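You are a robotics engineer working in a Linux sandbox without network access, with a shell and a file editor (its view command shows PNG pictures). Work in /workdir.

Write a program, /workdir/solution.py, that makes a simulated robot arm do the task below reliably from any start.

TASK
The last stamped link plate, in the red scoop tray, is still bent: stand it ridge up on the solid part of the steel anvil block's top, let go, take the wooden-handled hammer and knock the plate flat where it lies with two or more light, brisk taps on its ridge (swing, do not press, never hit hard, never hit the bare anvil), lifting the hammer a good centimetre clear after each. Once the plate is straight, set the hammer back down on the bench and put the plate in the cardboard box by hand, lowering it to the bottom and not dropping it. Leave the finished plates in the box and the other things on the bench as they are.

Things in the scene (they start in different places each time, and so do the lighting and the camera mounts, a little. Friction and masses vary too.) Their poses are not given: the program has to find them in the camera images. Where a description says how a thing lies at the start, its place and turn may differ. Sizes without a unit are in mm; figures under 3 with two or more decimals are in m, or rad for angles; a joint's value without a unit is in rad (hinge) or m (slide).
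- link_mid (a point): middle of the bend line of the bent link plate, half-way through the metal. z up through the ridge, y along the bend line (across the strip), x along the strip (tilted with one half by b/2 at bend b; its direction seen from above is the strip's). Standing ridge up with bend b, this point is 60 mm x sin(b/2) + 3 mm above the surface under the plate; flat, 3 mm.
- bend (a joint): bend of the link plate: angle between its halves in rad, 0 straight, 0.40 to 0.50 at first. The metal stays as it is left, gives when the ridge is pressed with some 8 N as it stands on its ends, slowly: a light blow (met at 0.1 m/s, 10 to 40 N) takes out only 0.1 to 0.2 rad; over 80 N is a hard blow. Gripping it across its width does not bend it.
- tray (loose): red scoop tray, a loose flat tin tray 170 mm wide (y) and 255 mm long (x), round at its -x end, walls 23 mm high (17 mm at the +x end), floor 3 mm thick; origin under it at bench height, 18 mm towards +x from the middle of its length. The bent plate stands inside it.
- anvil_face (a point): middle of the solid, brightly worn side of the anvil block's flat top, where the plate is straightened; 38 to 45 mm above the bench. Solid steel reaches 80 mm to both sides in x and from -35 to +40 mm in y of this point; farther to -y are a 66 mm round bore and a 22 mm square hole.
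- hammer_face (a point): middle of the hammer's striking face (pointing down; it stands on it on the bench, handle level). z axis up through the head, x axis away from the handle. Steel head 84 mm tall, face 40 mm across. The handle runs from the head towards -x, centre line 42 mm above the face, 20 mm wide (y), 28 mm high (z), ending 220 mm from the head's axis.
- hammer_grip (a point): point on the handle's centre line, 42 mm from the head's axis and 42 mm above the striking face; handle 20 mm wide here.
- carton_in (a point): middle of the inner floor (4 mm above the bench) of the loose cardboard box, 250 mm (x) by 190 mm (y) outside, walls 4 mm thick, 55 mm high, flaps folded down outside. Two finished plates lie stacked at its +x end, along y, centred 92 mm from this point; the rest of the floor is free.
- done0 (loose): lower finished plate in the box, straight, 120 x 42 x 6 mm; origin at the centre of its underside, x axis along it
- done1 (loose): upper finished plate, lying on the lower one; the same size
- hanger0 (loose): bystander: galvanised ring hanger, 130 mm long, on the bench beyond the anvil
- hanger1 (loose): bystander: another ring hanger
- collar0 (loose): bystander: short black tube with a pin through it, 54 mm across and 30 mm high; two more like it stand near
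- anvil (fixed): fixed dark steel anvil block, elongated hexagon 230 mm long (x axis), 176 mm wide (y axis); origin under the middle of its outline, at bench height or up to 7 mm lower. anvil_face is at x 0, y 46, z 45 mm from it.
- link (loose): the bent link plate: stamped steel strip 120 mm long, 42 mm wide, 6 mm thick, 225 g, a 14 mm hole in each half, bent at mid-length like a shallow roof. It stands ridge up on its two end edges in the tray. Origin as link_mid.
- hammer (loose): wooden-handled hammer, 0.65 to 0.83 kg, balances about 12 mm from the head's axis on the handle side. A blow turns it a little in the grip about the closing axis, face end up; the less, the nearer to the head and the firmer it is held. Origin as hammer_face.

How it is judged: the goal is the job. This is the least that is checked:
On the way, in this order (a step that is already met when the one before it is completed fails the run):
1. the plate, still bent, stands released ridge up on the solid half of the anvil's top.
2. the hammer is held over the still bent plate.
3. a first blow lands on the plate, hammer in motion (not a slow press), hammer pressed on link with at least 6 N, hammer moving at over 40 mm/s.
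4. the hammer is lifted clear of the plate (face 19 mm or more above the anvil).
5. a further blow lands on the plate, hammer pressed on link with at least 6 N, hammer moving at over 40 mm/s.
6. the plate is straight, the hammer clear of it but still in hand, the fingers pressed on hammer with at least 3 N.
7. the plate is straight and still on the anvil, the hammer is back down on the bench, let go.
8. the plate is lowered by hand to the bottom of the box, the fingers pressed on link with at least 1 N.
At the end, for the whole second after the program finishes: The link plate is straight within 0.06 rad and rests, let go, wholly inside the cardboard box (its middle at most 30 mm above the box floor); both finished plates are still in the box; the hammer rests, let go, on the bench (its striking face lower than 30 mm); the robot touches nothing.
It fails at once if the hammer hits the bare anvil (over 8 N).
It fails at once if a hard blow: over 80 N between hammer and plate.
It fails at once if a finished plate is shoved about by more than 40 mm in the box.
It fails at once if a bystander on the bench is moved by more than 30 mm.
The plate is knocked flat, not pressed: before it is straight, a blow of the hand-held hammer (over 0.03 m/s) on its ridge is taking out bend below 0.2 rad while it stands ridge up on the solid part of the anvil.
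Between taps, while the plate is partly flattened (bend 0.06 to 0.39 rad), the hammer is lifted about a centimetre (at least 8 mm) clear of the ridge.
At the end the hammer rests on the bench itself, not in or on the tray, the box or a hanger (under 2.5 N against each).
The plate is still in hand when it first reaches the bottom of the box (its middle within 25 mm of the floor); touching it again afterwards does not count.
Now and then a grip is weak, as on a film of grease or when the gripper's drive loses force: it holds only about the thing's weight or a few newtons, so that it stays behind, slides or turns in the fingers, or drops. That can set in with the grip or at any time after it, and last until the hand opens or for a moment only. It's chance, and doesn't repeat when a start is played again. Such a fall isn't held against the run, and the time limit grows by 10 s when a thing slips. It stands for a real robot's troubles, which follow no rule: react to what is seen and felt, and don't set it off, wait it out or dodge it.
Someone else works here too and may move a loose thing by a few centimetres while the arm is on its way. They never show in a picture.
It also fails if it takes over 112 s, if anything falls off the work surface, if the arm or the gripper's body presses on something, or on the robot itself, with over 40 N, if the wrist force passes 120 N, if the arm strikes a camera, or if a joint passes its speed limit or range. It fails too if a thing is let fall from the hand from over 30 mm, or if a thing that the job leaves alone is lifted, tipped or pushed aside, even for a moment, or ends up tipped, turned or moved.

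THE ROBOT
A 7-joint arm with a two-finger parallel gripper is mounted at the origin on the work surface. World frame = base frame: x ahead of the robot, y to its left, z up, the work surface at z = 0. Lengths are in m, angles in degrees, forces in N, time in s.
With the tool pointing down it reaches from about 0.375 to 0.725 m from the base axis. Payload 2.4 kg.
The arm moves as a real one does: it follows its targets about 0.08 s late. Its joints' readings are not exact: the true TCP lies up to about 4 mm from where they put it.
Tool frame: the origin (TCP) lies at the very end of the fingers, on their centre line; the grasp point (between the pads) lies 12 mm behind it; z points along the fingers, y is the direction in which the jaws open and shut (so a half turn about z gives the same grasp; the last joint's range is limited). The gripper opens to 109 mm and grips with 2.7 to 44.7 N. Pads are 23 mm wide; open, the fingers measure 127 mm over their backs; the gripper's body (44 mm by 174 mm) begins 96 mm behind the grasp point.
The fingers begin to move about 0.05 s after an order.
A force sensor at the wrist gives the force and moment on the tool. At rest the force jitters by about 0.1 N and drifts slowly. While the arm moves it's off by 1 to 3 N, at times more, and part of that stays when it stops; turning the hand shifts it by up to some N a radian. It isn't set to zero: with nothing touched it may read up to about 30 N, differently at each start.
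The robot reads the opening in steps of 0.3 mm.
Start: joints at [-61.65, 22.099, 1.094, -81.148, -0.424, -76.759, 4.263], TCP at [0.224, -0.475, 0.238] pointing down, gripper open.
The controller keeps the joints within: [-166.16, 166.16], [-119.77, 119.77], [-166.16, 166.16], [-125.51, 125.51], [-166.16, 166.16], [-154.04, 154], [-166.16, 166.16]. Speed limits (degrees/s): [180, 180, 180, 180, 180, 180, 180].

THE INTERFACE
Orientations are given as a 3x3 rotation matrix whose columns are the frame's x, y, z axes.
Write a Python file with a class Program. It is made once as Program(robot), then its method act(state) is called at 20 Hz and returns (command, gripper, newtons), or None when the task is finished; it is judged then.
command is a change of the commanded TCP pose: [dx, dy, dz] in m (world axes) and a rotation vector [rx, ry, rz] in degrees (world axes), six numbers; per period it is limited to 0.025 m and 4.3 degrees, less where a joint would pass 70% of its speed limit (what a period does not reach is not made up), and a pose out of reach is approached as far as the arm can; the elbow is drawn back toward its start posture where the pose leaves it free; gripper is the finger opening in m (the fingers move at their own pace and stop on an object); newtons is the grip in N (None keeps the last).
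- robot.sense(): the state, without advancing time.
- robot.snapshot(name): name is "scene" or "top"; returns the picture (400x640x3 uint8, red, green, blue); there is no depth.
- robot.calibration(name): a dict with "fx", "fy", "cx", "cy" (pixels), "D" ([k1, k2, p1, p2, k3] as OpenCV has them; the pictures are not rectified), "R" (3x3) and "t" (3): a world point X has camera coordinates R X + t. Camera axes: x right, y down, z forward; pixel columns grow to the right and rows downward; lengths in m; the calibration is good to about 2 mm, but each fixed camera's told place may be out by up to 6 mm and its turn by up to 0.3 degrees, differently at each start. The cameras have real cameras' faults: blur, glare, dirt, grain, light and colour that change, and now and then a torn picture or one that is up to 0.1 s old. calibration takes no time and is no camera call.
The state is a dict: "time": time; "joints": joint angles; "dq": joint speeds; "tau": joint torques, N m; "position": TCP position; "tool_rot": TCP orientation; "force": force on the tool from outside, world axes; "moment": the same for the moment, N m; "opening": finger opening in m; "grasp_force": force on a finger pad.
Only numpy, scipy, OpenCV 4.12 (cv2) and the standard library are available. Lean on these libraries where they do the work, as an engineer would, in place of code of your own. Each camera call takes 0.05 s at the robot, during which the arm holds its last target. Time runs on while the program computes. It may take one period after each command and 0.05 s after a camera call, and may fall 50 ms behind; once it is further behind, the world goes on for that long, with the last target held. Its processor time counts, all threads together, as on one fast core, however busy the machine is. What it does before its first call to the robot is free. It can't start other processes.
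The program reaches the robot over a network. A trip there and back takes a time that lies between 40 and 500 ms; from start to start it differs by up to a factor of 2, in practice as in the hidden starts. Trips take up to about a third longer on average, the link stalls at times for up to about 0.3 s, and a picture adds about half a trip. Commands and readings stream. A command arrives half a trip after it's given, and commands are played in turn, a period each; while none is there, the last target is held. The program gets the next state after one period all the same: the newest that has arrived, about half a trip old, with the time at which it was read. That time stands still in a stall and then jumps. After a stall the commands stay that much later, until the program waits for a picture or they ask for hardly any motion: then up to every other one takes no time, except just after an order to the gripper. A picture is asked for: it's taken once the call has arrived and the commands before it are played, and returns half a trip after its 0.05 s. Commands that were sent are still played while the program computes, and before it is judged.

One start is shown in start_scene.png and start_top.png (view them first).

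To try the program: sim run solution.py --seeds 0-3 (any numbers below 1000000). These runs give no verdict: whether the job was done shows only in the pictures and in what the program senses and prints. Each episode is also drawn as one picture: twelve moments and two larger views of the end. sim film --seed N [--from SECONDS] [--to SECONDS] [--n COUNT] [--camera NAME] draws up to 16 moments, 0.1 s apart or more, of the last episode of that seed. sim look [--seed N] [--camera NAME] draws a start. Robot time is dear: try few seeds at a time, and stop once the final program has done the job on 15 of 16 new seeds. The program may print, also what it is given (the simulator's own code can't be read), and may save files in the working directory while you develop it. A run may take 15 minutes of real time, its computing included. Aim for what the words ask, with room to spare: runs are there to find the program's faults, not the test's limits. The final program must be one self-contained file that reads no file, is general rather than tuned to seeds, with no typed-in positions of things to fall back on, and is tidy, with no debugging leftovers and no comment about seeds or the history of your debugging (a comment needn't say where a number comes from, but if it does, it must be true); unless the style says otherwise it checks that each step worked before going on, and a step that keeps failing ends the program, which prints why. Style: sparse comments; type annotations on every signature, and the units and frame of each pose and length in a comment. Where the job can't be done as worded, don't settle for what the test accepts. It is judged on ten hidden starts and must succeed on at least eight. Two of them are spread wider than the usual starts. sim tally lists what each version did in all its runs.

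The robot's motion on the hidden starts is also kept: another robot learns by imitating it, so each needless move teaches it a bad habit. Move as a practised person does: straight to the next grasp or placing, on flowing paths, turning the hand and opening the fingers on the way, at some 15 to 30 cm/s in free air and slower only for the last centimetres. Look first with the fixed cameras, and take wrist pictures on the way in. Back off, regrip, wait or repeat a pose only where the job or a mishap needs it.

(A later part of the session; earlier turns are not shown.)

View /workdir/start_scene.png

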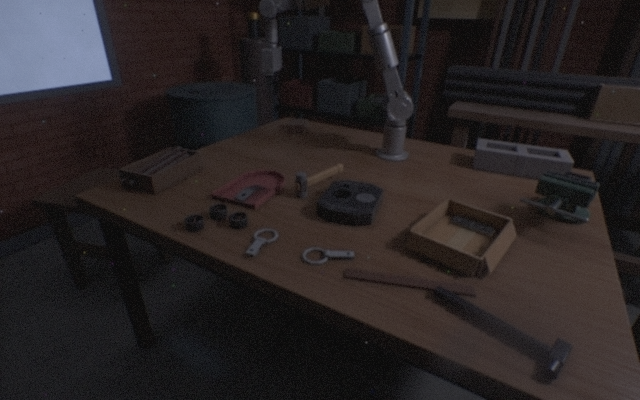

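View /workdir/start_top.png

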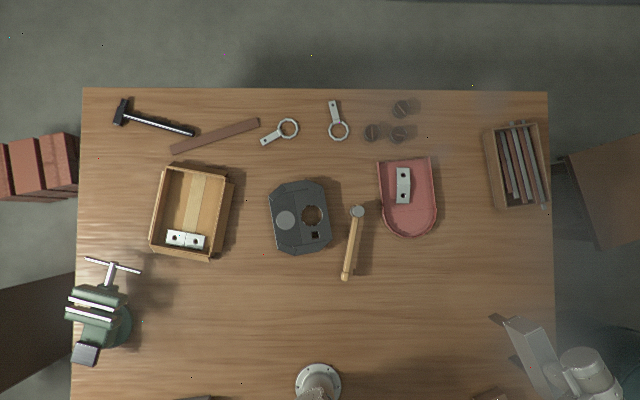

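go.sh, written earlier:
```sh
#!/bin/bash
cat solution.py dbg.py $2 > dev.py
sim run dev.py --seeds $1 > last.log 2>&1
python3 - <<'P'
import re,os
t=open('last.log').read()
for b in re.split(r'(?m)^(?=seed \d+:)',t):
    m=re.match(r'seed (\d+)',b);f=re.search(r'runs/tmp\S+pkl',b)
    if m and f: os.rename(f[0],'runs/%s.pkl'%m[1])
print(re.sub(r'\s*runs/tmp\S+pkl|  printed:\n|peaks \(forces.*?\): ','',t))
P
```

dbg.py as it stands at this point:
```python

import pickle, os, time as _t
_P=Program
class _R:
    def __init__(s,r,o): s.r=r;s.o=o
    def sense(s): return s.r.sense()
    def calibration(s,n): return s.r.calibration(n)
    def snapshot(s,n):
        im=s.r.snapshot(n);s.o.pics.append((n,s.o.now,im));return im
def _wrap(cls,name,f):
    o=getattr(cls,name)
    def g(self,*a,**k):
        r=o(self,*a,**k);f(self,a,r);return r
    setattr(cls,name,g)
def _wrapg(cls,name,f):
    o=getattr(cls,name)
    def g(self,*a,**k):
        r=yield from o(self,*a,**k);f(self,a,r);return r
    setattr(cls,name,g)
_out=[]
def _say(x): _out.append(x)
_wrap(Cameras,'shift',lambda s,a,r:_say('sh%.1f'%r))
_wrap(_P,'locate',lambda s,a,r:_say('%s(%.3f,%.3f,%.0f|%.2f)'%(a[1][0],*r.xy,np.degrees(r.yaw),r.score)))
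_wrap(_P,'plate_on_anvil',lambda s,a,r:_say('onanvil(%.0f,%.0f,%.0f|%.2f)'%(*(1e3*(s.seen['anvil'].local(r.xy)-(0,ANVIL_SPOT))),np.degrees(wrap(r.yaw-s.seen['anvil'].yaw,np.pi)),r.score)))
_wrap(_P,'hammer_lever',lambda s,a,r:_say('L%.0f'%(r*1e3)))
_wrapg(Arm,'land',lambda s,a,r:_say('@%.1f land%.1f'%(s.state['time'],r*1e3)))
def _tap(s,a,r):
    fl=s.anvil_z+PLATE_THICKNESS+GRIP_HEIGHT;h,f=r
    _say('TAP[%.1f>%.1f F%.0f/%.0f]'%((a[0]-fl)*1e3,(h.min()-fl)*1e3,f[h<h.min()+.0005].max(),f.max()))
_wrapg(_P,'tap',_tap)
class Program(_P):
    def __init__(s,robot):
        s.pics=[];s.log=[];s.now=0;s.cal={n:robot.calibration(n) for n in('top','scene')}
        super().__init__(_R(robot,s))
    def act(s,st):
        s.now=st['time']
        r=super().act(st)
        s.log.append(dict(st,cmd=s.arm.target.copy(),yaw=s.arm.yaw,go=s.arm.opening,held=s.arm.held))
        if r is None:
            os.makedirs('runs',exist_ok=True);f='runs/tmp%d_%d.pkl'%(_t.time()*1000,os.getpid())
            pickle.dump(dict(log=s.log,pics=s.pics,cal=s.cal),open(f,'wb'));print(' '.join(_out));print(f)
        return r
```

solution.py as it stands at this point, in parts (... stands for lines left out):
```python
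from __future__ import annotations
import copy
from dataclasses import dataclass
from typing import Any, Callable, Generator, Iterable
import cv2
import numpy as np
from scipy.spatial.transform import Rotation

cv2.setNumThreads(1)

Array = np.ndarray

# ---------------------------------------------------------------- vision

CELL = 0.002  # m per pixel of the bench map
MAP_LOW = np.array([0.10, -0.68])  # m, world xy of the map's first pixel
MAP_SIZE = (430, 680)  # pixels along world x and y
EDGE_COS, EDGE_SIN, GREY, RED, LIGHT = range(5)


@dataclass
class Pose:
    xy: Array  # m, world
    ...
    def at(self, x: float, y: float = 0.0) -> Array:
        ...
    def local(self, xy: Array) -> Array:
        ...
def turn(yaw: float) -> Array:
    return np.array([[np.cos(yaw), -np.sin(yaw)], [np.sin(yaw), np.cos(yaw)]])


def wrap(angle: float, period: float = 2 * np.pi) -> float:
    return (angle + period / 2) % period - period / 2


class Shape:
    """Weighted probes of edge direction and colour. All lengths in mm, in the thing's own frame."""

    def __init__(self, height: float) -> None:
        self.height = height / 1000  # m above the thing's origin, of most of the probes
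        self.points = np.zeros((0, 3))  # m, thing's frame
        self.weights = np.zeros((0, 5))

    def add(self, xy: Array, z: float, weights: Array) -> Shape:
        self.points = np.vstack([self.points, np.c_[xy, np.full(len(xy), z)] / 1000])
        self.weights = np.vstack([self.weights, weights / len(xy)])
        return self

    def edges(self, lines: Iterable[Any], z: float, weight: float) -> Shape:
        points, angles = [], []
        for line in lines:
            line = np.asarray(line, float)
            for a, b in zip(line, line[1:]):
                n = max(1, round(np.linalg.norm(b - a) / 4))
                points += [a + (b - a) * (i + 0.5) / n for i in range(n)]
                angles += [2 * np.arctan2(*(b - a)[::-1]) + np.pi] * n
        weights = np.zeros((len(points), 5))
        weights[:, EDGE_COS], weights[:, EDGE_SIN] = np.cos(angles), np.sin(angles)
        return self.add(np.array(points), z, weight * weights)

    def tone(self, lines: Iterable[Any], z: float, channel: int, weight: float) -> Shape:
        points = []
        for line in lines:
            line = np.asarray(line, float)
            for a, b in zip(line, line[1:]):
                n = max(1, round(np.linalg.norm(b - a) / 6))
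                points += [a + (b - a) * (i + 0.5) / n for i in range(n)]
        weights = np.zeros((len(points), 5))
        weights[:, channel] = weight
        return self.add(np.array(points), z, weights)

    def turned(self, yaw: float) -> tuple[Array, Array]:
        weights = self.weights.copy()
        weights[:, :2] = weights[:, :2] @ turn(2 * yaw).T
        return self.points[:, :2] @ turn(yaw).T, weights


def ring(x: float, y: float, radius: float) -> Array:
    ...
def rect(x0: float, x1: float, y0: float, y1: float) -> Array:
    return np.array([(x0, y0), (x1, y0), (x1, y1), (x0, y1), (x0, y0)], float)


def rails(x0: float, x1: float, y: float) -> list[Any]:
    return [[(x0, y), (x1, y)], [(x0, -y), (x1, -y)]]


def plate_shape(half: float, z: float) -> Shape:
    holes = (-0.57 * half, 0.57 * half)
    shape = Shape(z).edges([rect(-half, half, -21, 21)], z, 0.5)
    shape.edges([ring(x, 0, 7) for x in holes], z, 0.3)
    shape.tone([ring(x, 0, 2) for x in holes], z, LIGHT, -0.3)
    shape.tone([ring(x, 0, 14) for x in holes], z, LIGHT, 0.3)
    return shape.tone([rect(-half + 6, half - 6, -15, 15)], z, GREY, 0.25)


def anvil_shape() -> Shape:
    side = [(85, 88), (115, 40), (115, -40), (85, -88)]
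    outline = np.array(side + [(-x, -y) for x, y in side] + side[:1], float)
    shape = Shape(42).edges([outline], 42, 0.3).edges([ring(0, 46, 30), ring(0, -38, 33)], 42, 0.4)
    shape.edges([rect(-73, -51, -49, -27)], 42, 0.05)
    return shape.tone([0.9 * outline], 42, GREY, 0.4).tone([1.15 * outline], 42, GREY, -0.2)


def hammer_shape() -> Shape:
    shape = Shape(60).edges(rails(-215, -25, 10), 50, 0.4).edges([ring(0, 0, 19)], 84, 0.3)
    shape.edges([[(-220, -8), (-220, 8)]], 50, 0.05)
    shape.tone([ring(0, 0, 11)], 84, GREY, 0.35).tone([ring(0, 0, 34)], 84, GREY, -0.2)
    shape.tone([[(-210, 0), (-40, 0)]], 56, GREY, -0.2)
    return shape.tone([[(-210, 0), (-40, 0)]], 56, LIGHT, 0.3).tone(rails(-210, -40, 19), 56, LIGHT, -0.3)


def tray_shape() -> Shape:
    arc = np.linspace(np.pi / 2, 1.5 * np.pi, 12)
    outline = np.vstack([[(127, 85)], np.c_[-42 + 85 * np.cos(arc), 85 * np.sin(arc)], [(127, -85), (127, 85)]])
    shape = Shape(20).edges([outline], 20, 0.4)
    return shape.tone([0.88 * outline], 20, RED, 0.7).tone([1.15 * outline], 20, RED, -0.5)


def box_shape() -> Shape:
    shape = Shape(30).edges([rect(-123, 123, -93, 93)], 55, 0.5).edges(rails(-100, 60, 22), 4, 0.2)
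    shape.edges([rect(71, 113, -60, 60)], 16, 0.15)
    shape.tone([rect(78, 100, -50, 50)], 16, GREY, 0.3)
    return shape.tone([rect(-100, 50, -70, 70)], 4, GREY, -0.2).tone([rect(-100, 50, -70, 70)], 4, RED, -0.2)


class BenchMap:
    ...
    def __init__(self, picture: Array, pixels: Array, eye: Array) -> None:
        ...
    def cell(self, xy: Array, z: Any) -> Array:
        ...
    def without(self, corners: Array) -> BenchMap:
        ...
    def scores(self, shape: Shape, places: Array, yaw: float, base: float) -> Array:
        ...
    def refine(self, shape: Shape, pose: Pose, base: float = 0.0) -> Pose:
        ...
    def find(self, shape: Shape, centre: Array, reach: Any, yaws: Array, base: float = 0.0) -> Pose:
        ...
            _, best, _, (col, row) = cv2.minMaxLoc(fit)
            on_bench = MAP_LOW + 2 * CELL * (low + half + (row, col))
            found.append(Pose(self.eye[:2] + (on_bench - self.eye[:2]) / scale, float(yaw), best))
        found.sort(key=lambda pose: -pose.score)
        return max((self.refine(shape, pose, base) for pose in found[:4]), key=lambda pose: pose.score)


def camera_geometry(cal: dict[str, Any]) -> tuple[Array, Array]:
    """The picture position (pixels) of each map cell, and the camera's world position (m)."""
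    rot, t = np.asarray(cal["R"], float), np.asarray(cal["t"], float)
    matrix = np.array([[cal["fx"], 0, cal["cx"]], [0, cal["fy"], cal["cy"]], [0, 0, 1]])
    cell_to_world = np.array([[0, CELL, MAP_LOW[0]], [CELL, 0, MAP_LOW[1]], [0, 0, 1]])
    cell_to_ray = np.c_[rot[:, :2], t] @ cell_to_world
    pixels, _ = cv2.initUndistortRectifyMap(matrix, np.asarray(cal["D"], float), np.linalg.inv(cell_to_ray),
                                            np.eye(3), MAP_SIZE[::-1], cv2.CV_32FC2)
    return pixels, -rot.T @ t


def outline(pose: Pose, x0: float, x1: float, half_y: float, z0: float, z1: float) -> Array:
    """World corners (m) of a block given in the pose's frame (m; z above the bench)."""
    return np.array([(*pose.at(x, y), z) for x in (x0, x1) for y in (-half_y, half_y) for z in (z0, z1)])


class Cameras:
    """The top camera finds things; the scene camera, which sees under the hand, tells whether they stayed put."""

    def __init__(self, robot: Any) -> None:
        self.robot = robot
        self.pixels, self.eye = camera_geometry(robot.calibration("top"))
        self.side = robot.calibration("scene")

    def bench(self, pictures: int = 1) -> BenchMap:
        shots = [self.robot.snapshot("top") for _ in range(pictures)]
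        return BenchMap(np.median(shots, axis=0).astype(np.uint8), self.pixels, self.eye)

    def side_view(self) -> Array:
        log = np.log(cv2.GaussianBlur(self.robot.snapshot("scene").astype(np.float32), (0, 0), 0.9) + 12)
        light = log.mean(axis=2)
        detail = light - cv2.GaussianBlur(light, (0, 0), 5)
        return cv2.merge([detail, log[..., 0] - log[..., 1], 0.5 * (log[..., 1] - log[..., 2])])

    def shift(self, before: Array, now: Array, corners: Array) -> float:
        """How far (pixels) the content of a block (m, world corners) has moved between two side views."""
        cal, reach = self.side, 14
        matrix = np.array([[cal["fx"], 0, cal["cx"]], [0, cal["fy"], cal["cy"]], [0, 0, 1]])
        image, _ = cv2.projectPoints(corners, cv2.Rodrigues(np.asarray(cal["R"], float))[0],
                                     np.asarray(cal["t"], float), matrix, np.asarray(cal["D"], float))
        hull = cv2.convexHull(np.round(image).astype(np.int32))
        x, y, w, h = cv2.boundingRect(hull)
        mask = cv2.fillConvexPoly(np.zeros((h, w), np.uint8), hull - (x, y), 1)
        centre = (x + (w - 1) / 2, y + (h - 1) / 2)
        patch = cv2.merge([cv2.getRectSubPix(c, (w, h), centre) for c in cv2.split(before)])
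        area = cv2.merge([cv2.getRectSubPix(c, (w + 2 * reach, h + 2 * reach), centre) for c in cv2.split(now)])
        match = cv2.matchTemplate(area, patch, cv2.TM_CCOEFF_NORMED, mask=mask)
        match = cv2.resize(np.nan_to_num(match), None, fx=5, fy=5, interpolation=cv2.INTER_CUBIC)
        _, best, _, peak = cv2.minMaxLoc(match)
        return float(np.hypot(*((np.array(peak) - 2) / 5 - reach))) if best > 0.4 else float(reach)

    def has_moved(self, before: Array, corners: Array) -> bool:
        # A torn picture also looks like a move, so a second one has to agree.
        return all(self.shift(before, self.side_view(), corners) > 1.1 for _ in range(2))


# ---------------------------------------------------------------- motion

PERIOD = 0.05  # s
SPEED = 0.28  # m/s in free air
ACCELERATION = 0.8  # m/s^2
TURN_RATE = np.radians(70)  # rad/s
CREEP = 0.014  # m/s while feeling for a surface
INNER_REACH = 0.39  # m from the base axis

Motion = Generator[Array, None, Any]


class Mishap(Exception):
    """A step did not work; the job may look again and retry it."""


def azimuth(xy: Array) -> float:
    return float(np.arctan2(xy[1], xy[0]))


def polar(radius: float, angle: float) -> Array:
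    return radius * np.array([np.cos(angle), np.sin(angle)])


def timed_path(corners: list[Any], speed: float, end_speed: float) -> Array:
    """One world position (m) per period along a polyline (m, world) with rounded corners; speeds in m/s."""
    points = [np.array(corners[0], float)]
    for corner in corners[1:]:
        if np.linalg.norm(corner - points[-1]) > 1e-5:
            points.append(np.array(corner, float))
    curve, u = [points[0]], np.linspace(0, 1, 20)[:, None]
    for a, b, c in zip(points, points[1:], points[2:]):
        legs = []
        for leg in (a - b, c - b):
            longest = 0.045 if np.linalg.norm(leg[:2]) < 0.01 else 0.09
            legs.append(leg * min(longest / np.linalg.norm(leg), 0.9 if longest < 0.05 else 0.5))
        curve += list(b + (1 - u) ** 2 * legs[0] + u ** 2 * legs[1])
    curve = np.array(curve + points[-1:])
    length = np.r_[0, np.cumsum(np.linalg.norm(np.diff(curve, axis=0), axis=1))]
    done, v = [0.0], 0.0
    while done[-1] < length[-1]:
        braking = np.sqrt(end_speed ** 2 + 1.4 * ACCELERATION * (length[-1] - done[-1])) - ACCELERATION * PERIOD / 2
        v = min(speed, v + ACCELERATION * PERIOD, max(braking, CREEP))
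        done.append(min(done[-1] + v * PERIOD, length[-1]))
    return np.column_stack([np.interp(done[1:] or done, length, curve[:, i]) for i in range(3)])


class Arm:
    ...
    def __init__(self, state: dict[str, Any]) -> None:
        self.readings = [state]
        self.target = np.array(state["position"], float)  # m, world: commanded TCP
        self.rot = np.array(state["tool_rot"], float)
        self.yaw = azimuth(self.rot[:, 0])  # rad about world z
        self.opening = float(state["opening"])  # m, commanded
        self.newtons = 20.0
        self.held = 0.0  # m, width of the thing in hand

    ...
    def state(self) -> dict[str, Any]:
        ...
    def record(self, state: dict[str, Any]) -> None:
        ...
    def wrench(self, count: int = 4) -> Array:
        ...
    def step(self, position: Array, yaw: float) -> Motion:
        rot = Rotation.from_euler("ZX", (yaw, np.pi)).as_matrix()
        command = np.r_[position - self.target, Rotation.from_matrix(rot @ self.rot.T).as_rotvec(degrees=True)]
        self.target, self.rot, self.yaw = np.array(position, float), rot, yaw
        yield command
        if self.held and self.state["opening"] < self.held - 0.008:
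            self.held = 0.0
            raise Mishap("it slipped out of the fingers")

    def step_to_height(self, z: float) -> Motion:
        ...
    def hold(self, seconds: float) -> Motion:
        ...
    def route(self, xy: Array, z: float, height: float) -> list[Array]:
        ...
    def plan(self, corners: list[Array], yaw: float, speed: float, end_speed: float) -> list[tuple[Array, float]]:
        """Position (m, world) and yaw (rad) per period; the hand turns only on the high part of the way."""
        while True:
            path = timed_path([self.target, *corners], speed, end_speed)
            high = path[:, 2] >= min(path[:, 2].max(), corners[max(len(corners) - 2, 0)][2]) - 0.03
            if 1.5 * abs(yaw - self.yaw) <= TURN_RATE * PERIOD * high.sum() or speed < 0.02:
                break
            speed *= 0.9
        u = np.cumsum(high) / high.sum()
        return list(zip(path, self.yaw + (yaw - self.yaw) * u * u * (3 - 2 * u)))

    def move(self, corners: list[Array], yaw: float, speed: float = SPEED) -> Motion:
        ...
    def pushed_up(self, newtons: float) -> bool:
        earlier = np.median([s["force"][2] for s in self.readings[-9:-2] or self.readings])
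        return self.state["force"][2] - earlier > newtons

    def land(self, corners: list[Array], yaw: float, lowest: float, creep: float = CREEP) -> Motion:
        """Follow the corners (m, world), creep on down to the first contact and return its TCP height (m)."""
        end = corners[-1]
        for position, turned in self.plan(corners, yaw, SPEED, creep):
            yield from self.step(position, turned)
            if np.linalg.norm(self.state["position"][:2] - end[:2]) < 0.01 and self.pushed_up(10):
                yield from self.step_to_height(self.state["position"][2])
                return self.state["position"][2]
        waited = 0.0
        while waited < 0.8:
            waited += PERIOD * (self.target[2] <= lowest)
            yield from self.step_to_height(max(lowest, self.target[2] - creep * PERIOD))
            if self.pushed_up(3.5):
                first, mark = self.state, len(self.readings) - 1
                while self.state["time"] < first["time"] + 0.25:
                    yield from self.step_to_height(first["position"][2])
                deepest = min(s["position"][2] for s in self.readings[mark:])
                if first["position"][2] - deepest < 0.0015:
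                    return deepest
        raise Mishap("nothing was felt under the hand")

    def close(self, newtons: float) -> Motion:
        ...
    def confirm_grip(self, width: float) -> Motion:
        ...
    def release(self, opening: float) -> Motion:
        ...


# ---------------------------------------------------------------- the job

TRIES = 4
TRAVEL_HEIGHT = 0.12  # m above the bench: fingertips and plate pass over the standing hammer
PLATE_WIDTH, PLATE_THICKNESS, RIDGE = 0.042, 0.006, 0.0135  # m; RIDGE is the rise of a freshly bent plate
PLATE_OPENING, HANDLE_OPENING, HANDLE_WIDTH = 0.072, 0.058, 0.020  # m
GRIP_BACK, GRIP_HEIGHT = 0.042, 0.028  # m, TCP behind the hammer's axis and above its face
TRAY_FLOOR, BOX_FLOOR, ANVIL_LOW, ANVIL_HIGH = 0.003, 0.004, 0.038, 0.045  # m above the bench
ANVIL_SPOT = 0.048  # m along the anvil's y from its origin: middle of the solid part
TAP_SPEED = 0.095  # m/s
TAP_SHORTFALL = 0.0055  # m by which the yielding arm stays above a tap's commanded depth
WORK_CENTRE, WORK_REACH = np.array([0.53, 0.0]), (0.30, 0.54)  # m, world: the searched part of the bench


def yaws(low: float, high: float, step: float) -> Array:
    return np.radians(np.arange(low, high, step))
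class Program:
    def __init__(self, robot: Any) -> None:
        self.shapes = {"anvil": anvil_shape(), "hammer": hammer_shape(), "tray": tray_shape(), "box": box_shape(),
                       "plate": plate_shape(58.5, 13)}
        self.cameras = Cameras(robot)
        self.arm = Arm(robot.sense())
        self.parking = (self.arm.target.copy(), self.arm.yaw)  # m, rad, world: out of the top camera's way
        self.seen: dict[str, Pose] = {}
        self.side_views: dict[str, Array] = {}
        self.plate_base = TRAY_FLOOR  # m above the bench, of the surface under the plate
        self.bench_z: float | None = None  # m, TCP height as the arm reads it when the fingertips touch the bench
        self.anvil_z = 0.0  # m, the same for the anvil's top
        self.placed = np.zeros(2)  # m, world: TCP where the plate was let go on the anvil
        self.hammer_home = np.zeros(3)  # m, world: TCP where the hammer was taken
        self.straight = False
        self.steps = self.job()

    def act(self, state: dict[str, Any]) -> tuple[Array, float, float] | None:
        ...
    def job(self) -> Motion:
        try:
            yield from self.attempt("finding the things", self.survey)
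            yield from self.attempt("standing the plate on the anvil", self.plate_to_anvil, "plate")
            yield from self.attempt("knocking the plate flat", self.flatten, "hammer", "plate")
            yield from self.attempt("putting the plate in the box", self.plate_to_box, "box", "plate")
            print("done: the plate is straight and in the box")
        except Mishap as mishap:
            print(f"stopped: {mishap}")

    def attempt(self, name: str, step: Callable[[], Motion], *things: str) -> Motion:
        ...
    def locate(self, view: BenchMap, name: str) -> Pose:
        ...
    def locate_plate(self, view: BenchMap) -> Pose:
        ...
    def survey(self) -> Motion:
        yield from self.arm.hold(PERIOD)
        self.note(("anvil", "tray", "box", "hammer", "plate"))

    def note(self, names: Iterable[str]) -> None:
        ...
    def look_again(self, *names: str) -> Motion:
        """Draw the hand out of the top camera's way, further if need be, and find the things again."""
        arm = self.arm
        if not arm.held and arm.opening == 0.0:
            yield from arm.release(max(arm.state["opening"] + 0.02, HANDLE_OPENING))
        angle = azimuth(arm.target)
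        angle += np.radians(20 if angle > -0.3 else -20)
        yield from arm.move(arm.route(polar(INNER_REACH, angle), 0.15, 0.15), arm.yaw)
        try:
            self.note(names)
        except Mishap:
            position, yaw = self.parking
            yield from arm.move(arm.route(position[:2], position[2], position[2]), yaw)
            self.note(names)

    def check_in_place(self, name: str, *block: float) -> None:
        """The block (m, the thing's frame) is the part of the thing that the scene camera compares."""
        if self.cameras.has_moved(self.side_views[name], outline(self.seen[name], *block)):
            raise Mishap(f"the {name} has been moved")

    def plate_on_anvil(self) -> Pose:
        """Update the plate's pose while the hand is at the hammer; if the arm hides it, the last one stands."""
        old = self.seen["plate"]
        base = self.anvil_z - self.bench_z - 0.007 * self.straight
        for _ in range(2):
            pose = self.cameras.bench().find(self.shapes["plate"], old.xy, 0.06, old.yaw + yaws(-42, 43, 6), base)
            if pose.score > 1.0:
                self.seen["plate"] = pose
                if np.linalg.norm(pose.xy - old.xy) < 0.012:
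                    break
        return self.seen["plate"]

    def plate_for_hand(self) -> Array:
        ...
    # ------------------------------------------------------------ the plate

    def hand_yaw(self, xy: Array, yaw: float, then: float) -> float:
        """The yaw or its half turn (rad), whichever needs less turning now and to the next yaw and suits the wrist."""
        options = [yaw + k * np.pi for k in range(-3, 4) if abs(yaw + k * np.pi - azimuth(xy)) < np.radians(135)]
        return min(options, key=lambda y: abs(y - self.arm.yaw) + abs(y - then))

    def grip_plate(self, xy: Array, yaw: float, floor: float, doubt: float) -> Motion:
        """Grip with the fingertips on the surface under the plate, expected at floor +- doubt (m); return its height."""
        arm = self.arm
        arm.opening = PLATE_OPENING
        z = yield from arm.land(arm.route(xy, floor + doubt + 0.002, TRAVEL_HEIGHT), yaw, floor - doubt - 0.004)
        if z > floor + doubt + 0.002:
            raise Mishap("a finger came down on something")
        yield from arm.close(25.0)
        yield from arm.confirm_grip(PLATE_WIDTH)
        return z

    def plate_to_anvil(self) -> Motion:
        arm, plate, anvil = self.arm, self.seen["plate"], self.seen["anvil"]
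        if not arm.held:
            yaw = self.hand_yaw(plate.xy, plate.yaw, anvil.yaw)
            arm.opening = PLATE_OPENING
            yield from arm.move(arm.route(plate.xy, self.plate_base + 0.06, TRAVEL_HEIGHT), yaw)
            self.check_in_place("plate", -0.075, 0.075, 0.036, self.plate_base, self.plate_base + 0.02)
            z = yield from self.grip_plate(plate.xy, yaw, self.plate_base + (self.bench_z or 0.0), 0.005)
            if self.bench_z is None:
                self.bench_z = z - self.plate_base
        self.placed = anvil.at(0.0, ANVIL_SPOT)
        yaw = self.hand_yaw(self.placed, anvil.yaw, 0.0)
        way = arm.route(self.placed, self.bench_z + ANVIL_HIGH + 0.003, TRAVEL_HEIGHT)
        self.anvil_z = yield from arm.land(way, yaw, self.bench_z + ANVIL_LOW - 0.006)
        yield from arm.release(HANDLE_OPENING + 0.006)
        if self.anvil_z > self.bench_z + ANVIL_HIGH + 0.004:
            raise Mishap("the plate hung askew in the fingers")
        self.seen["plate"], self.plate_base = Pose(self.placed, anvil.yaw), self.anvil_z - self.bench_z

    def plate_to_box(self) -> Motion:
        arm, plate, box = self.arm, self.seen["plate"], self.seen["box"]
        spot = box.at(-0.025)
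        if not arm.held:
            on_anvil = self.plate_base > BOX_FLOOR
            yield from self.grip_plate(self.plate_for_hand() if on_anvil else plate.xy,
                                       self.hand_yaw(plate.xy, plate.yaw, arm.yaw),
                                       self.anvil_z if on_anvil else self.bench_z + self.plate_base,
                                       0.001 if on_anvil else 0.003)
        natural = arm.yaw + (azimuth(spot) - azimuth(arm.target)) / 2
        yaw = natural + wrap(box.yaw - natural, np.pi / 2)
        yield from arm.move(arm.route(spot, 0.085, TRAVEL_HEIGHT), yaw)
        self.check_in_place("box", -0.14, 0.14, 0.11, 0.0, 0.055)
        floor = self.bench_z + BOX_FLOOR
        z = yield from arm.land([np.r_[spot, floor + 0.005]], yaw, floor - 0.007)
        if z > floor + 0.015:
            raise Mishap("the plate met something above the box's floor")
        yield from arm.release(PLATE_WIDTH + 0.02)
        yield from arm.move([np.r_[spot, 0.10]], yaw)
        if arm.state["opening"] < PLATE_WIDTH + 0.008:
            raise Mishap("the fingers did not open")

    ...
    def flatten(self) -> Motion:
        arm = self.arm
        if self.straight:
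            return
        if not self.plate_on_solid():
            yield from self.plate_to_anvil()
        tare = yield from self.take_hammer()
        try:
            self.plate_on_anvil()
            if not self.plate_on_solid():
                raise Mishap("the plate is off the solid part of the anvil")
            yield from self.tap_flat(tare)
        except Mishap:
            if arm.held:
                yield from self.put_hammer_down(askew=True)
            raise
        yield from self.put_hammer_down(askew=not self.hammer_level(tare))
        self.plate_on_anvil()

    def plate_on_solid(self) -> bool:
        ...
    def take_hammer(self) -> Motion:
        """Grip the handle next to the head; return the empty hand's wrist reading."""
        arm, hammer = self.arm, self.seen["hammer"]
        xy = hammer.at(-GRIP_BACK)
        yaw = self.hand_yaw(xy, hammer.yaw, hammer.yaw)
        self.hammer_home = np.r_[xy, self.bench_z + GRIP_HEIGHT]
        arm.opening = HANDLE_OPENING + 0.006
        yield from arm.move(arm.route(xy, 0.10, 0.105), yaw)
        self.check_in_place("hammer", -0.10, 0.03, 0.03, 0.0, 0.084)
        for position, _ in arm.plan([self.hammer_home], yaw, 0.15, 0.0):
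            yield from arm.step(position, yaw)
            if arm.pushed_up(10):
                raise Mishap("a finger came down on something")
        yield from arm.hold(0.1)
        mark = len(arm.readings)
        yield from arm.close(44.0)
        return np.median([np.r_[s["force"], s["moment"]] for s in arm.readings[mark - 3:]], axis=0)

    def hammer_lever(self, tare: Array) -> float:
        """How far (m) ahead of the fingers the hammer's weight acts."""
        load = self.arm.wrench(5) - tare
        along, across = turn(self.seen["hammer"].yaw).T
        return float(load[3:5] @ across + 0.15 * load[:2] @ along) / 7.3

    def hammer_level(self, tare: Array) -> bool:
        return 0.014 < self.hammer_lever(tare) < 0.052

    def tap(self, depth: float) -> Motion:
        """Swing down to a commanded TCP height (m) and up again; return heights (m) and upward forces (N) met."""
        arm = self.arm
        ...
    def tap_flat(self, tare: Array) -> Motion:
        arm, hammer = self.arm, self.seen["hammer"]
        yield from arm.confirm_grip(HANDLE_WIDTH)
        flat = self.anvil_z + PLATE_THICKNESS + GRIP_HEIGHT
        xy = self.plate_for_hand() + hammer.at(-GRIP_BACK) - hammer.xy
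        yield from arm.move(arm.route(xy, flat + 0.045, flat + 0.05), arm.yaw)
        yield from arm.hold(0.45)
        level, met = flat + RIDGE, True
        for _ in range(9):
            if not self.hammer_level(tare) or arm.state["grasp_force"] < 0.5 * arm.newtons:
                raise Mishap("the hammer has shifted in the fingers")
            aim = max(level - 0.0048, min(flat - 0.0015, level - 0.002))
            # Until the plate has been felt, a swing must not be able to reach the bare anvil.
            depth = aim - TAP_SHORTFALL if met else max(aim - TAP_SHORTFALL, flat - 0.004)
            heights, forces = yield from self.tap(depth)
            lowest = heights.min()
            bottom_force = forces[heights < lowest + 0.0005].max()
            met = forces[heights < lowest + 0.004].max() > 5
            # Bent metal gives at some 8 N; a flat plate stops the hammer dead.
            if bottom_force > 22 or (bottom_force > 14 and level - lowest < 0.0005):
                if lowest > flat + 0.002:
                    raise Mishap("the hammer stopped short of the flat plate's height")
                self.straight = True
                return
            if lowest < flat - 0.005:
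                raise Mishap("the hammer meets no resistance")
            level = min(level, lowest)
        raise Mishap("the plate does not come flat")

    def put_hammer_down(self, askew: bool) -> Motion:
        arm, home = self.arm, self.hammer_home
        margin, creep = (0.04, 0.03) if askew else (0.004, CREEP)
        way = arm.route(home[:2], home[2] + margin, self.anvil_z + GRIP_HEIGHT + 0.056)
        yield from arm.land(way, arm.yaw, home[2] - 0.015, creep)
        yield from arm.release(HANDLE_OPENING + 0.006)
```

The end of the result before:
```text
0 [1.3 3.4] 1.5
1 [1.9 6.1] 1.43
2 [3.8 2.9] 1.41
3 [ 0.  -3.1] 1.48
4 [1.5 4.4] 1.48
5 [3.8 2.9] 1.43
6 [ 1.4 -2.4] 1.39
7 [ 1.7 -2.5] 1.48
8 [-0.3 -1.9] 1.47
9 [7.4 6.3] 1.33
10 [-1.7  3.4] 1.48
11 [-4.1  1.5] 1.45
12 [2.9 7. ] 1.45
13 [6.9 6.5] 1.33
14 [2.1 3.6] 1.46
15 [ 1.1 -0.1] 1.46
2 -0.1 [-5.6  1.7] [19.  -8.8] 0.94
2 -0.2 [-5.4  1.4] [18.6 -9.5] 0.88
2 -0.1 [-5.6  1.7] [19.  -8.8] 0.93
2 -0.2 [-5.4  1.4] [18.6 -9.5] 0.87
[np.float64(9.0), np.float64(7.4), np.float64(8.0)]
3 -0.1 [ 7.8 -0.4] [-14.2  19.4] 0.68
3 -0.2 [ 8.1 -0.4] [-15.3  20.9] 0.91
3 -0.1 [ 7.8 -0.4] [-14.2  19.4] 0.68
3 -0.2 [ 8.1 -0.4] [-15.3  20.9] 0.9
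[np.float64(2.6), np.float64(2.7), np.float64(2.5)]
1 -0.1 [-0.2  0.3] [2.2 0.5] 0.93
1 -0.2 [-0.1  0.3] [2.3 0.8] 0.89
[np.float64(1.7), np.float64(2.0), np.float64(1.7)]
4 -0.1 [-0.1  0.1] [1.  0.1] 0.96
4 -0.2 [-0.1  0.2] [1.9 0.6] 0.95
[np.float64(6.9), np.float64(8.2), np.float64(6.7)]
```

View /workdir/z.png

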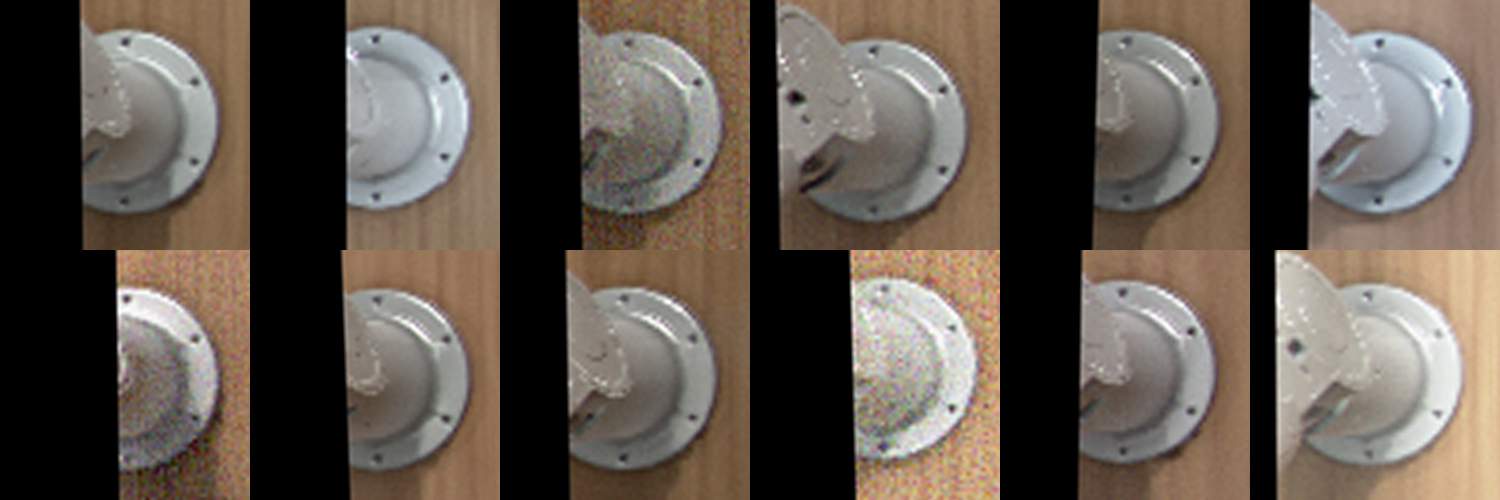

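```bash
cd /workdir; cat > ed1.py <<'E'
import re
s=open('solution.py').read()
def rep(a,b,n=1):
    global s
    assert s.count(a)>=1,a
    s=s.replace(a,b)
def between(a,b,new):
    global s
    i=s.index(a);j=s.index(b,i);s=s[:i]+new+s[j:]
rep("np.array([0.10, -0.68])","np.array([-0.04, -0.68])");rep("(430, 680)","(500, 680)")
between("    def edges(self","    def turned",'''    def edges(self, lines: Iterable[Any], z: float, weight: float) -> Shape:
        points, angles = along(lines, 4)
        weights = np.zeros((len(points), 5))
        weights[:, EDGE_COS], weights[:, EDGE_SIN] = -np.cos(2 * angles), -np.sin(2 * angles)
        return self.add(points, z, weight * weights)

    def tone(self, lines: Iterable[Any], z: float, channel: int, weight: float) -> Shape:
        points, _ = along(lines, 6)
        weights = np.zeros((len(points), 5))
        weights[:, channel] = weight
        return self.add(points, z, weights)

''')
rep('''class Shape:''','''def along(lines: Iterable[Any], spacing: float) -> tuple[Array, Array]:
    """Points spread along polylines (in the unit of the spacing), and the direction (rad) at each."""
    points, angles = [], []
    for line in lines:
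        line = np.asarray(line, float)
        for a, b in zip(line, line[1:]):
            n = max(1, round(np.linalg.norm(b - a) / spacing))
            points += [a + (b - a) * (i + 0.5) / n for i in range(n)]
            angles += [azimuth(b - a)] * n
    return np.array(points), np.array(angles)


class Shape:''')
between("def azimuth","def timed_path","")
rep('''def wrap(''','''def azimuth(xy: Array) -> float:
    return float(np.arctan2(xy[1], xy[0]))


def polar(radius: float, angle: float) -> Array:
    return radius * np.array([np.cos(angle), np.sin(angle)])


def wrap(''')
between("def ring(","def rect",'''def ring(x: float, y: float, radius: float, first: float = 0, last: float = 360) -> Array:
    angles = np.radians(np.linspace(first, last, max(9, int(radius * (last - first) / 360))))
    return np.c_[x + radius * np.cos(angles), y + radius * np.sin(angles)]


''')
rep("def plate_shape(half: float, z: float) -> Shape:\n    holes = (-0.57 * half, 0.57 * half)",'''# Outlines in mm, each in its thing's frame; the tray's is about the middle of its length.
ANVIL_OUTLINE = np.array([(85, 88), (115, 40), (115, -40), (85, -88), (-85, -88), (-115, -40), (-115, 40), (-85, 88),
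                          (85, 88)], float)
TRAY_OUTLINE = np.vstack([[(127, 85)], ring(-42, 0, 85, 90, 270), [(127, -85), (127, 85)]])
BOX_RIM = rect(-123, 123, -93, 93)


def flange_shape() -> Shape:
    shape = Shape(12).edges([ring(0, 0, 74, -100, 100)], 12, 1.0)
    return shape.tone([ring(0, 0, 67, -100, 100)], 12, GREY, 0.3).tone([ring(0, 0, 81, -100, 100)], 12, GREY, -0.3)


def plate_shape() -> Shape:
    half, holes, z = 59, (-34, 34), 13''')
between("def anvil_shape","def hammer_shape",'''def anvil_shape() -> Shape:
    shape = Shape(42).edges([ANVIL_OUTLINE], 42, 0.3).edges([ring(0, 46, 30), ring(0, -38, 33)], 42, 0.4)
    shape.edges([rect(-73, -51, -49, -27)], 42, 0.05)
    return shape.tone([0.9 * ANVIL_OUTLINE], 42, GREY, 0.4).tone([1.15 * ANVIL_OUTLINE], 42, GREY, -0.2)


''')
between("def tray_shape","def box_shape",'''def tray_shape() -> Shape:
    shape = Shape(20).edges([TRAY_OUTLINE], 20, 0.4)
    return shape.tone([0.88 * TRAY_OUTLINE], 20, RED, 0.7).tone([1.15 * TRAY_OUTLINE], 20, RED, -0.5)


''')
rep("edges([rect(-123, 123, -93, 93)]","edges([BOX_RIM]")
between("def camera_geometry","def outline",'''def intrinsics(cal: dict[str, Any]) -> tuple[Array, Array]:
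    return np.array([[cal["fx"], 0, cal["cx"]], [0, cal["fy"], cal["cy"]], [0, 0, 1]]), np.asarray(cal["D"], float)


def camera_geometry(cal: dict[str, Any], error: Array) -> tuple[Array, Array]:
    """Picture position (pixels) of each map cell and the camera's place (m, world), less an xy error (m, world)."""
    rot = np.asarray(cal["R"], float)
    t = cal["t"] + rot[:, :2] @ error
    cell_to_world = np.array([[0, CELL, MAP_LOW[0]], [CELL, 0, MAP_LOW[1]], [0, 0, 1]])
    cell_to_ray = np.c_[rot[:, :2], t] @ cell_to_world
    pixels, _ = cv2.initUndistortRectifyMap(*intrinsics(cal), np.linalg.inv(cell_to_ray), np.eye(3), MAP_SIZE[::-1],
                                            cv2.CV_32FC2)
    return pixels, -rot.T @ t


''')
between("class Cameras","    def side_view",'''class Cameras:
    """The top camera finds things; the scene camera, which sees under the hand, follows them if they are moved."""

    def __init__(self, robot: Any) -> None:
        self.robot = robot
        self.top, self.side = robot.calibration("top"), robot.calibration("scene")
        self.geometry: tuple[Array, Array] | None = None

    def bench(self, pictures: int = 1) -> BenchMap:
        picture = np.median([self.robot.snapshot("top") for _ in range(pictures)], axis=0).astype(np.uint8)
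        if self.geometry is None:
            # The robot's flange is at the world's origin, so its seen place is the calibration's error.
            origin = np.zeros(2)
            flange = BenchMap(picture, *camera_geometry(self.top, origin)).find(flange_shape(), origin, 0.016, [0.0])
            self.geometry = camera_geometry(self.top, flange.xy if flange.score > 1.0 else origin)
        return BenchMap(picture, *self.geometry)

''')
between("    def shift(self","# ------------------------------------------------------------"+"---- motion",'''    def side_pixels(self, points: Array) -> Array:
        """Where world points (m) appear in the scene camera (pixels)."""
        rot = cv2.Rodrigues(np.asarray(self.side["R"], float))[0]
        return cv2.projectPoints(points, rot, np.asarray(self.side["t"], float), *intrinsics(self.side))[0][:, 0]

    def shift(self, before: Array, corners: Array) -> tuple[Array, float]:
        """World xy move (m) of what a block (m, world corners) held in an earlier side view, and the match's quality."""
        now, reach = self.side_view(), 18
        hull = cv2.convexHull(np.round(self.side_pixels(corners)).astype(np.int32))
        x, y, w, h = cv2.boundingRect(hull)
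        mask = cv2.fillConvexPoly(np.zeros((h, w), np.uint8), hull - (x, y), 1)
        centre = (x + (w - 1) / 2, y + (h - 1) / 2)
        patch = cv2.merge([cv2.getRectSubPix(c, (w, h), centre) for c in cv2.split(before)])
        area = cv2.merge([cv2.getRectSubPix(c, (w + 2 * reach, h + 2 * reach), centre) for c in cv2.split(now)])
        match = cv2.matchTemplate(area, patch, cv2.TM_CCOEFF_NORMED, mask=mask)
        match = cv2.resize(np.nan_to_num(match), None, fx=9, fy=9, interpolation=cv2.INTER_CUBIC)
        _, best, _, peak = cv2.minMaxLoc(match)
        base, *moved = self.side_pixels(corners.mean(axis=0) + np.array([(0, 0, 0), (0.01, 0, 0), (0, 0.01, 0)]))
        return 0.01 * np.linalg.solve((moved - base).T, (np.array(peak) - 4) / 9 - reach), best

    def moved_by(self, before: Array, corners: Array) -> Array | None:
        """As shift, but zero if nothing moved and None if unsure. A torn picture looks like a move, so two must agree."""
        last = None
        for _ in range(3):
            move, quality = self.shift(before, corners)
            if quality > 0.4 and np.linalg.norm(move) < 0.009:
                return np.zeros(2)
            if quality > 0.7 and last is not None and np.linalg.norm(move - last) < 0.005:
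                return (move + last) / 2
            last = move
        return None


''')
# motion
rep("np.radians(70)  # rad/s","np.radians(80)  # rad/s")
rep("if 1.5 * abs(yaw - self.yaw) <= TURN_RATE * PERIOD * high.sum() or speed < 0.02:","count = np.cumsum(high)\n            rate = high * np.clip(np.minimum(count, count[-1] + 1 - count) / 5, 0, 1)\n            if abs(yaw - self.yaw) <= TURN_RATE * PERIOD * rate.sum() or speed < 0.02:")
rep('''        u = np.cumsum(high) / high.sum()
        return list(zip(path, self.yaw + (yaw - self.yaw) * u * u * (3 - 2 * u)))''','''        return list(zip(path, self.yaw + (yaw - self.yaw) * np.cumsum(rate) / rate.sum()))''')
rep("self.readings[-9:-2]","self.readings[-12:-2]")
between("            if self.pushed_up(3.5):","        raise Mishap(\"nothing was felt",'''            before, now = self.readings[-2:]
            sinking = (before["position"][2] - now["position"][2]) / (now["time"] - before["time"])
            if self.pushed_up(3.5) and sinking < 0.4 * creep or self.pushed_up(12):
                yield from self.step_to_height(now["position"][2])
                return now["position"][2]
''')
rep('''                yield from self.step_to_height(self.state["position"][2])
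                return self.state["position"][2]
''','''                z = self.state["position"][2]
                yield from self.step_to_height(z)
                return z
''')
# job
rep("PLATE_OPENING, HANDLE_OPENING, HANDLE_WIDTH = 0.072, 0.058, 0.020  # m","HANDLE_WIDTH, FINGER = 0.020, 0.009  # m; FINGER is one finger's thickness\nGAP = 0.015  # m between an open finger and the thing, where there is room")
rep("0.042, 0.028  # m, TCP","0.042, 0.032  # m, TCP")
rep("plate_shape(58.5, 13)","plate_shape()")
rep('''        self.hammer_home = np.zeros(3)  # m, world: TCP where the hammer was taken
''','''        self.hammer_start = Pose(np.zeros(2), 0.0)
''')
rep('''        self.note(("anvil", "tray", "box", "hammer", "plate"))
''','''        self.note(("anvil", "tray", "box", "hammer", "plate"))
        self.hammer_start = self.seen["hammer"]
''')
rep('self.plate_to_anvil, "plate")','self.plate_to_anvil, "tray", "plate")')
rep('''            yield from arm.release(max(arm.state["opening"] + 0.02, HANDLE_OPENING))
''','''            yield from arm.release(max(arm.state["opening"], HANDLE_WIDTH) + 0.016)
        if arm.held:
            names = tuple(name for name in names if name != "plate")
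''')
rep("polar(INNER_REACH, angle)","polar(max(INNER_REACH, np.linalg.norm(arm.target[:2]) - 0.18), angle)")
between("    def check_in_place","    def plate_on_anvil",'''    def follow(self, name: str, *block: float) -> bool:
        """Update a thing's place if it was moved; the block (m, its frame) is the part that is compared."""
        pose = self.seen[name]
        move = self.cameras.moved_by(self.side_views[name], outline(pose, *block))
        if move is None:
            raise Mishap(f"the {name} is not where it was")
        if move.any():
            print(f"{self.arm.state['time']:.1f} s: the {name} has been moved by {np.linalg.norm(move) * 1000:.0f} mm")
            self.seen[name], self.side_views[name] = Pose(pose.xy + move, pose.yaw), self.cameras.side_view()
        return bool(move.any())

    def jaws(self, grip: Pose, width: float, neighbours: Iterable[str]) -> tuple[Array, float]:
        """Hand place (m, world) and opening (m) that fit the fingers between a thing and its neighbours."""
        outlines = {"anvil": [ANVIL_OUTLINE], "tray": [0.97 * TRAY_OUTLINE], "box": [BOX_RIM, 1.15 * BOX_RIM],
                    "hammer": [rect(-220, 0, -11, 11), ring(0, 0, 20)]}
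        points = np.array([grip.local(self.seen[name].at(*point)) for name in neighbours
                           for point in along(outlines[name], 6)[0] / 1000])
        beside = points[np.abs(points[:, 0]) < 0.018, 1]
        room = np.array([np.min(side * beside[side * beside > width / 2], initial=1.0) for side in (1, -1)])
        gaps = np.clip((room - width / 2 - FINGER) / 2, 0.004, GAP)
        gaps = np.minimum(gaps, gaps.min() + 0.007)
        return grip.at(0.0, (gaps[0] - gaps[1]) / 2), width + gaps.sum()

    def plate_jaws(self) -> tuple[Array, float]:
        return self.jaws(self.seen["plate"], PLATE_WIDTH, ("tray", "box", "hammer"))

    def hammer_jaws(self, hammer: Pose) -> tuple[Array, float]:
        return self.jaws(Pose(hammer.at(-GRIP_BACK), hammer.yaw), HANDLE_WIDTH, ("anvil", "box"))

''')
rep("        arm.opening = PLATE_OPENING\n        z = yield","        z = yield")
between("            arm.opening = PLATE_OPENING\n","            if self.bench_z is None",'''            xy, arm.opening = self.plate_jaws()
            yield from arm.move(arm.route(xy, self.plate_base + 0.065, TRAVEL_HEIGHT), yaw)
            if self.follow("plate", -0.075, 0.075, 0.036, self.plate_base, self.plate_base + 0.02):
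                self.follow("tray", -0.135, 0.135, 0.095, 0.0, 0.023)
                xy, arm.opening = self.plate_jaws()
                yield from arm.move([np.r_[xy, arm.target[2] - 0.02]], yaw)
            z = yield from self.grip_plate(xy, yaw, self.plate_base + (self.bench_z or 0.0), 0.004)
''')
rep("yield from arm.release(HANDLE_OPENING + 0.006)\n        if self.anvil_z","yield from arm.release(PLATE_WIDTH + 0.018)\n        if self.anvil_z")
between("            yield from self.grip_plate(self.plate_for_hand()","        natural",'''            xy, opening = (self.plate_for_hand(), PLATE_WIDTH + 2 * GAP) if on_anvil else self.plate_jaws()
            floor, doubt = (self.anvil_z, 0.0) if on_anvil else (self.bench_z + self.plate_base, 0.003)
            yield from self.grip_plate(xy, opening, self.hand_yaw(xy, plate.yaw, arm.yaw), floor, doubt)
''')
rep("self.grip_plate(xy, yaw, self","self.grip_plate(xy, arm.opening, yaw, self")
rep("def grip_plate(self, xy: Array, yaw","def grip_plate(self, xy: Array, opening: float, yaw")
rep("        z = yield from arm.land(arm.route(xy, floor + doubt","        arm.next_opening = opening\n        z = yield from arm.land(arm.route(xy, floor + doubt")
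rep("if z > floor + doubt + 0.002:","if z > floor + doubt + 0.003:")
rep("        self.newtons = 20.0\n","        self.next_opening: float | None = None  # m, to be taken up once the fingers are clear of things\n        self.newtons = 20.0\n")
rep("        yield command\n","        if self.next_opening and position[2] > 0.06:\n            self.opening, self.next_opening = self.next_opening, None\n        yield command\n")
rep("            xy, arm.opening = self.plate_jaws()\n            yield from arm.move(arm.route","            xy, arm.next_opening = self.plate_jaws()\n            yield from arm.move(arm.route")
rep('''        self.check_in_place("box", -0.14, 0.14, 0.11, 0.0, 0.055)
''','''        if self.follow("box", -0.14, 0.14, 0.11, 0.0, 0.055):
            spot = self.seen["box"].at(-0.025)
''')
rep("arm.land([np.r_[spot, floor + 0.005]]","arm.land(arm.route(spot, floor + 0.005, 0.085)")
between("        xy = hammer.at(-GRIP_BACK)\n","            yield from arm.step(position, yaw)",'''        xy, arm.next_opening = self.hammer_jaws(hammer)
        yaw = self.hand_yaw(xy, hammer.yaw, hammer.yaw)
        yield from arm.move(arm.route(xy, 0.10, 0.105), yaw)
        if self.follow("hammer", -0.2, 0.025, 0.025, 0.03, 0.084):
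            xy, arm.opening = self.hammer_jaws(self.seen["hammer"])
            yield from arm.move([np.r_[xy, 0.09]], yaw)
        for position, _ in arm.plan([np.r_[xy, self.bench_z + GRIP_HEIGHT]], yaw, 0.15, 0.0):
''')
rep("yield from arm.hold(0.45)","yield from arm.hold(0.35)")
rep("flat = self.anvil_z + PLATE_THICKNESS + GRIP_HEIGHT","flat = self.anvil_z + PLATE_THICKNESS + GRIP_HEIGHT - SINK")
rep("TAP_SPEED = 0.095","SINK = 0.001  # m by which the grip and the contacts give under a tap\nTAP_SPEED = 0.095")
rep('''            if not self.hammer_level(tare) or arm.state["grasp_force"] < 0.5 * arm.newtons:
''','''            if not (yield from self.hammer_secure(tare)):
''')
between("    def hammer_level","    def tap(",'''    def hammer_secure(self, tare: Array) -> Motion:
        """Whether the hammer still sits level and firm in the fingers; a doubtful reading gets time to settle."""
        for _ in range(8):
            if 0.018 < self.hammer_lever(tare) < 0.048 and self.arm.state["grasp_force"] > 0.5 * self.arm.newtons:
                return True
            yield from self.arm.hold(PERIOD)
        return False

''')
rep("askew=not self.hammer_level(tare))","askew=not (yield from self.hammer_secure(tare)))")
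rep("aim = max(level - 0.0048, min(flat - 0.0015, level - 0.002))","aim = level - 0.0048 if level > flat + 0.006 else min(flat - 0.003, level - 0.002)")
rep("if lowest > flat + 0.002:","if lowest > flat + 0.003:")
between("        arm, home = self.arm, self.hammer_home","        margin",'''        arm = self.arm
        places = [self.seen["hammer"], Pose(self.hammer_start.xy, self.seen["hammer"].yaw)]
        xy, opening = max(map(self.hammer_jaws, places), key=lambda jaws: round(jaws[1], 3))
        home = np.r_[xy, self.bench_z + GRIP_HEIGHT]
''')
rep("yield from arm.release(HANDLE_OPENING + 0.006)","yield from arm.release(opening)")
open('solution.py','w').write(s)
d=open('dbg.py').read()
d=d.replace("_say('sh%.1f'%r)","_say('sh%.0f,%.0f|%.2f'%(*r[0]*1e3,r[1]))").replace("+GRIP_HEIGHT;","+GRIP_HEIGHT-SINK;")
open('dbg.py','w').write(d)
E
python3 ed1.py && ./go.sh 3,6-8
```

```text
seed 3: ran (30.14 s, 0.39 s of it while the program computed)
  {'wrist_N': 18.56, 'joint_speed': 0.23}; upsets: ['hammer was moved 25 mm at 4.2 s']
    10.9 s: the hammer has been moved by 25 mm
    done: the plate is straight and in the box
    a(0.686,0.084,8|1.13) t(0.528,-0.333,271|0.96) b(0.457,0.361,223|0.97) h(0.703,-0.064,-0|1.33) p(0.531,-0.323,103|1.46) sh0,2|0.99 @5.1 land4.2 @9.3 land41.2 sh-15,20|0.88 sh-15,20|0.88 onanvil(2,5,-0|1.56) L24 TAP[3.2>8.9 F8/16] L18 TAP[-1.4>4.7 F7/13] L25 TAP[-8.5>0.9 F22/22] L12 L12 L22 @20.8 land33.6 onanvil(5,6,-1|1.60) @23.4 land41.5 sh1,-0|0.74 @27.6 land5.1
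seed 6: ran (34.54 s, 0.42 s of it while the program computed)
  {'wrist_N': 24.88, 'joint_speed': 0.51}
    done: the plate is straight and in the box
    a(0.627,0.213,6|1.05) t(0.435,0.468,315|0.96) b(0.487,-0.281,203|0.99) h(0.700,-0.016,17|1.24) p(0.453,0.455,9|1.30) sh-0,0|0.98 @7.5 land3.9 @10.8 land42.7 sh1,1|0.76 onanvil(2,4,-1|1.51) L37 TAP[3.2>8.5 F11/15] L23 TAP[-1.8>4.3 F9/13] L20 TAP[-8.5>0.4 F21/21] L32 TAP[-8.5>0.3 F21/21] L34 @23.7 land33.2 onanvil(4,5,-0|1.57) @26.8 land42.9 sh-0,-1|0.86 @31.9 land5.1
seed 7: ran (32.73 s, 0.42 s of it while the program computed)
  {'wrist_N': 23.07, 'joint_speed': 0.46}
    done: the plate is straight and in the box
    a(0.560,0.197,-10|1.12) t(0.393,-0.421,116|1.00) b(0.394,0.484,13|0.88) h(0.625,-0.153,11|1.28) p(0.369,-0.414,120|1.44) sh-2,0|0.90 @4.6 land4.1 @9.7 land39.3 sh1,2|0.91 onanvil(-2,2,-0|1.59) L26 TAP[3.2>8.2 F15/17] L27 TAP[-2.1>3.6 F13/14] L38 TAP[-8.5>0.5 F30/30] L23 @22.5 land33.3 onanvil(0,4,0|1.63) @26.1 land39.6 sh-0,-1|0.81 @30.2 land5.1
seed 8: ran (34.68 s, 0.42 s of it while the program computed)
  {'wrist_N': 30.05, 'joint_speed': 0.51}; upsets: ['hammer was moved 16 mm at 12.2 s']
    12.6 s: the hammer has been moved by 16 mm
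    done: the plate is straight and in the box
    a(0.452,0.214,-12|1.08) t(0.473,0.446,148|1.07) b(0.526,-0.372,70|1.02) h(0.594,-0.073,1|1.33) p(0.454,0.471,125|1.35) sh1,1|0.96 @7.3 land4.1 @10.5 land40.8 sh9,14|0.96 sh9,13|0.96 onanvil(-0,1,0|1.55) L31 TAP[3.2>7.5 F8/17] L35 TAP[-2.8>2.4 F8/17] L25 TAP[-8.5>0.6 F38/38] L25 @23.6 land33.5 onanvil(2,2,2|1.64) @26.9 land41.0 sh2,1|0.88 @32.2 land5.4
seed 3 drawn, picture: /workdir/pics/film_28_3.png
seed 6 drawn, picture: /workdir/pics/film_28_6.png
seed 7 drawn, picture: /workdir/pics/film_28_7.png
seed 8 drawn, picture: /workdir/pics/film_28_8.png
4 run
```

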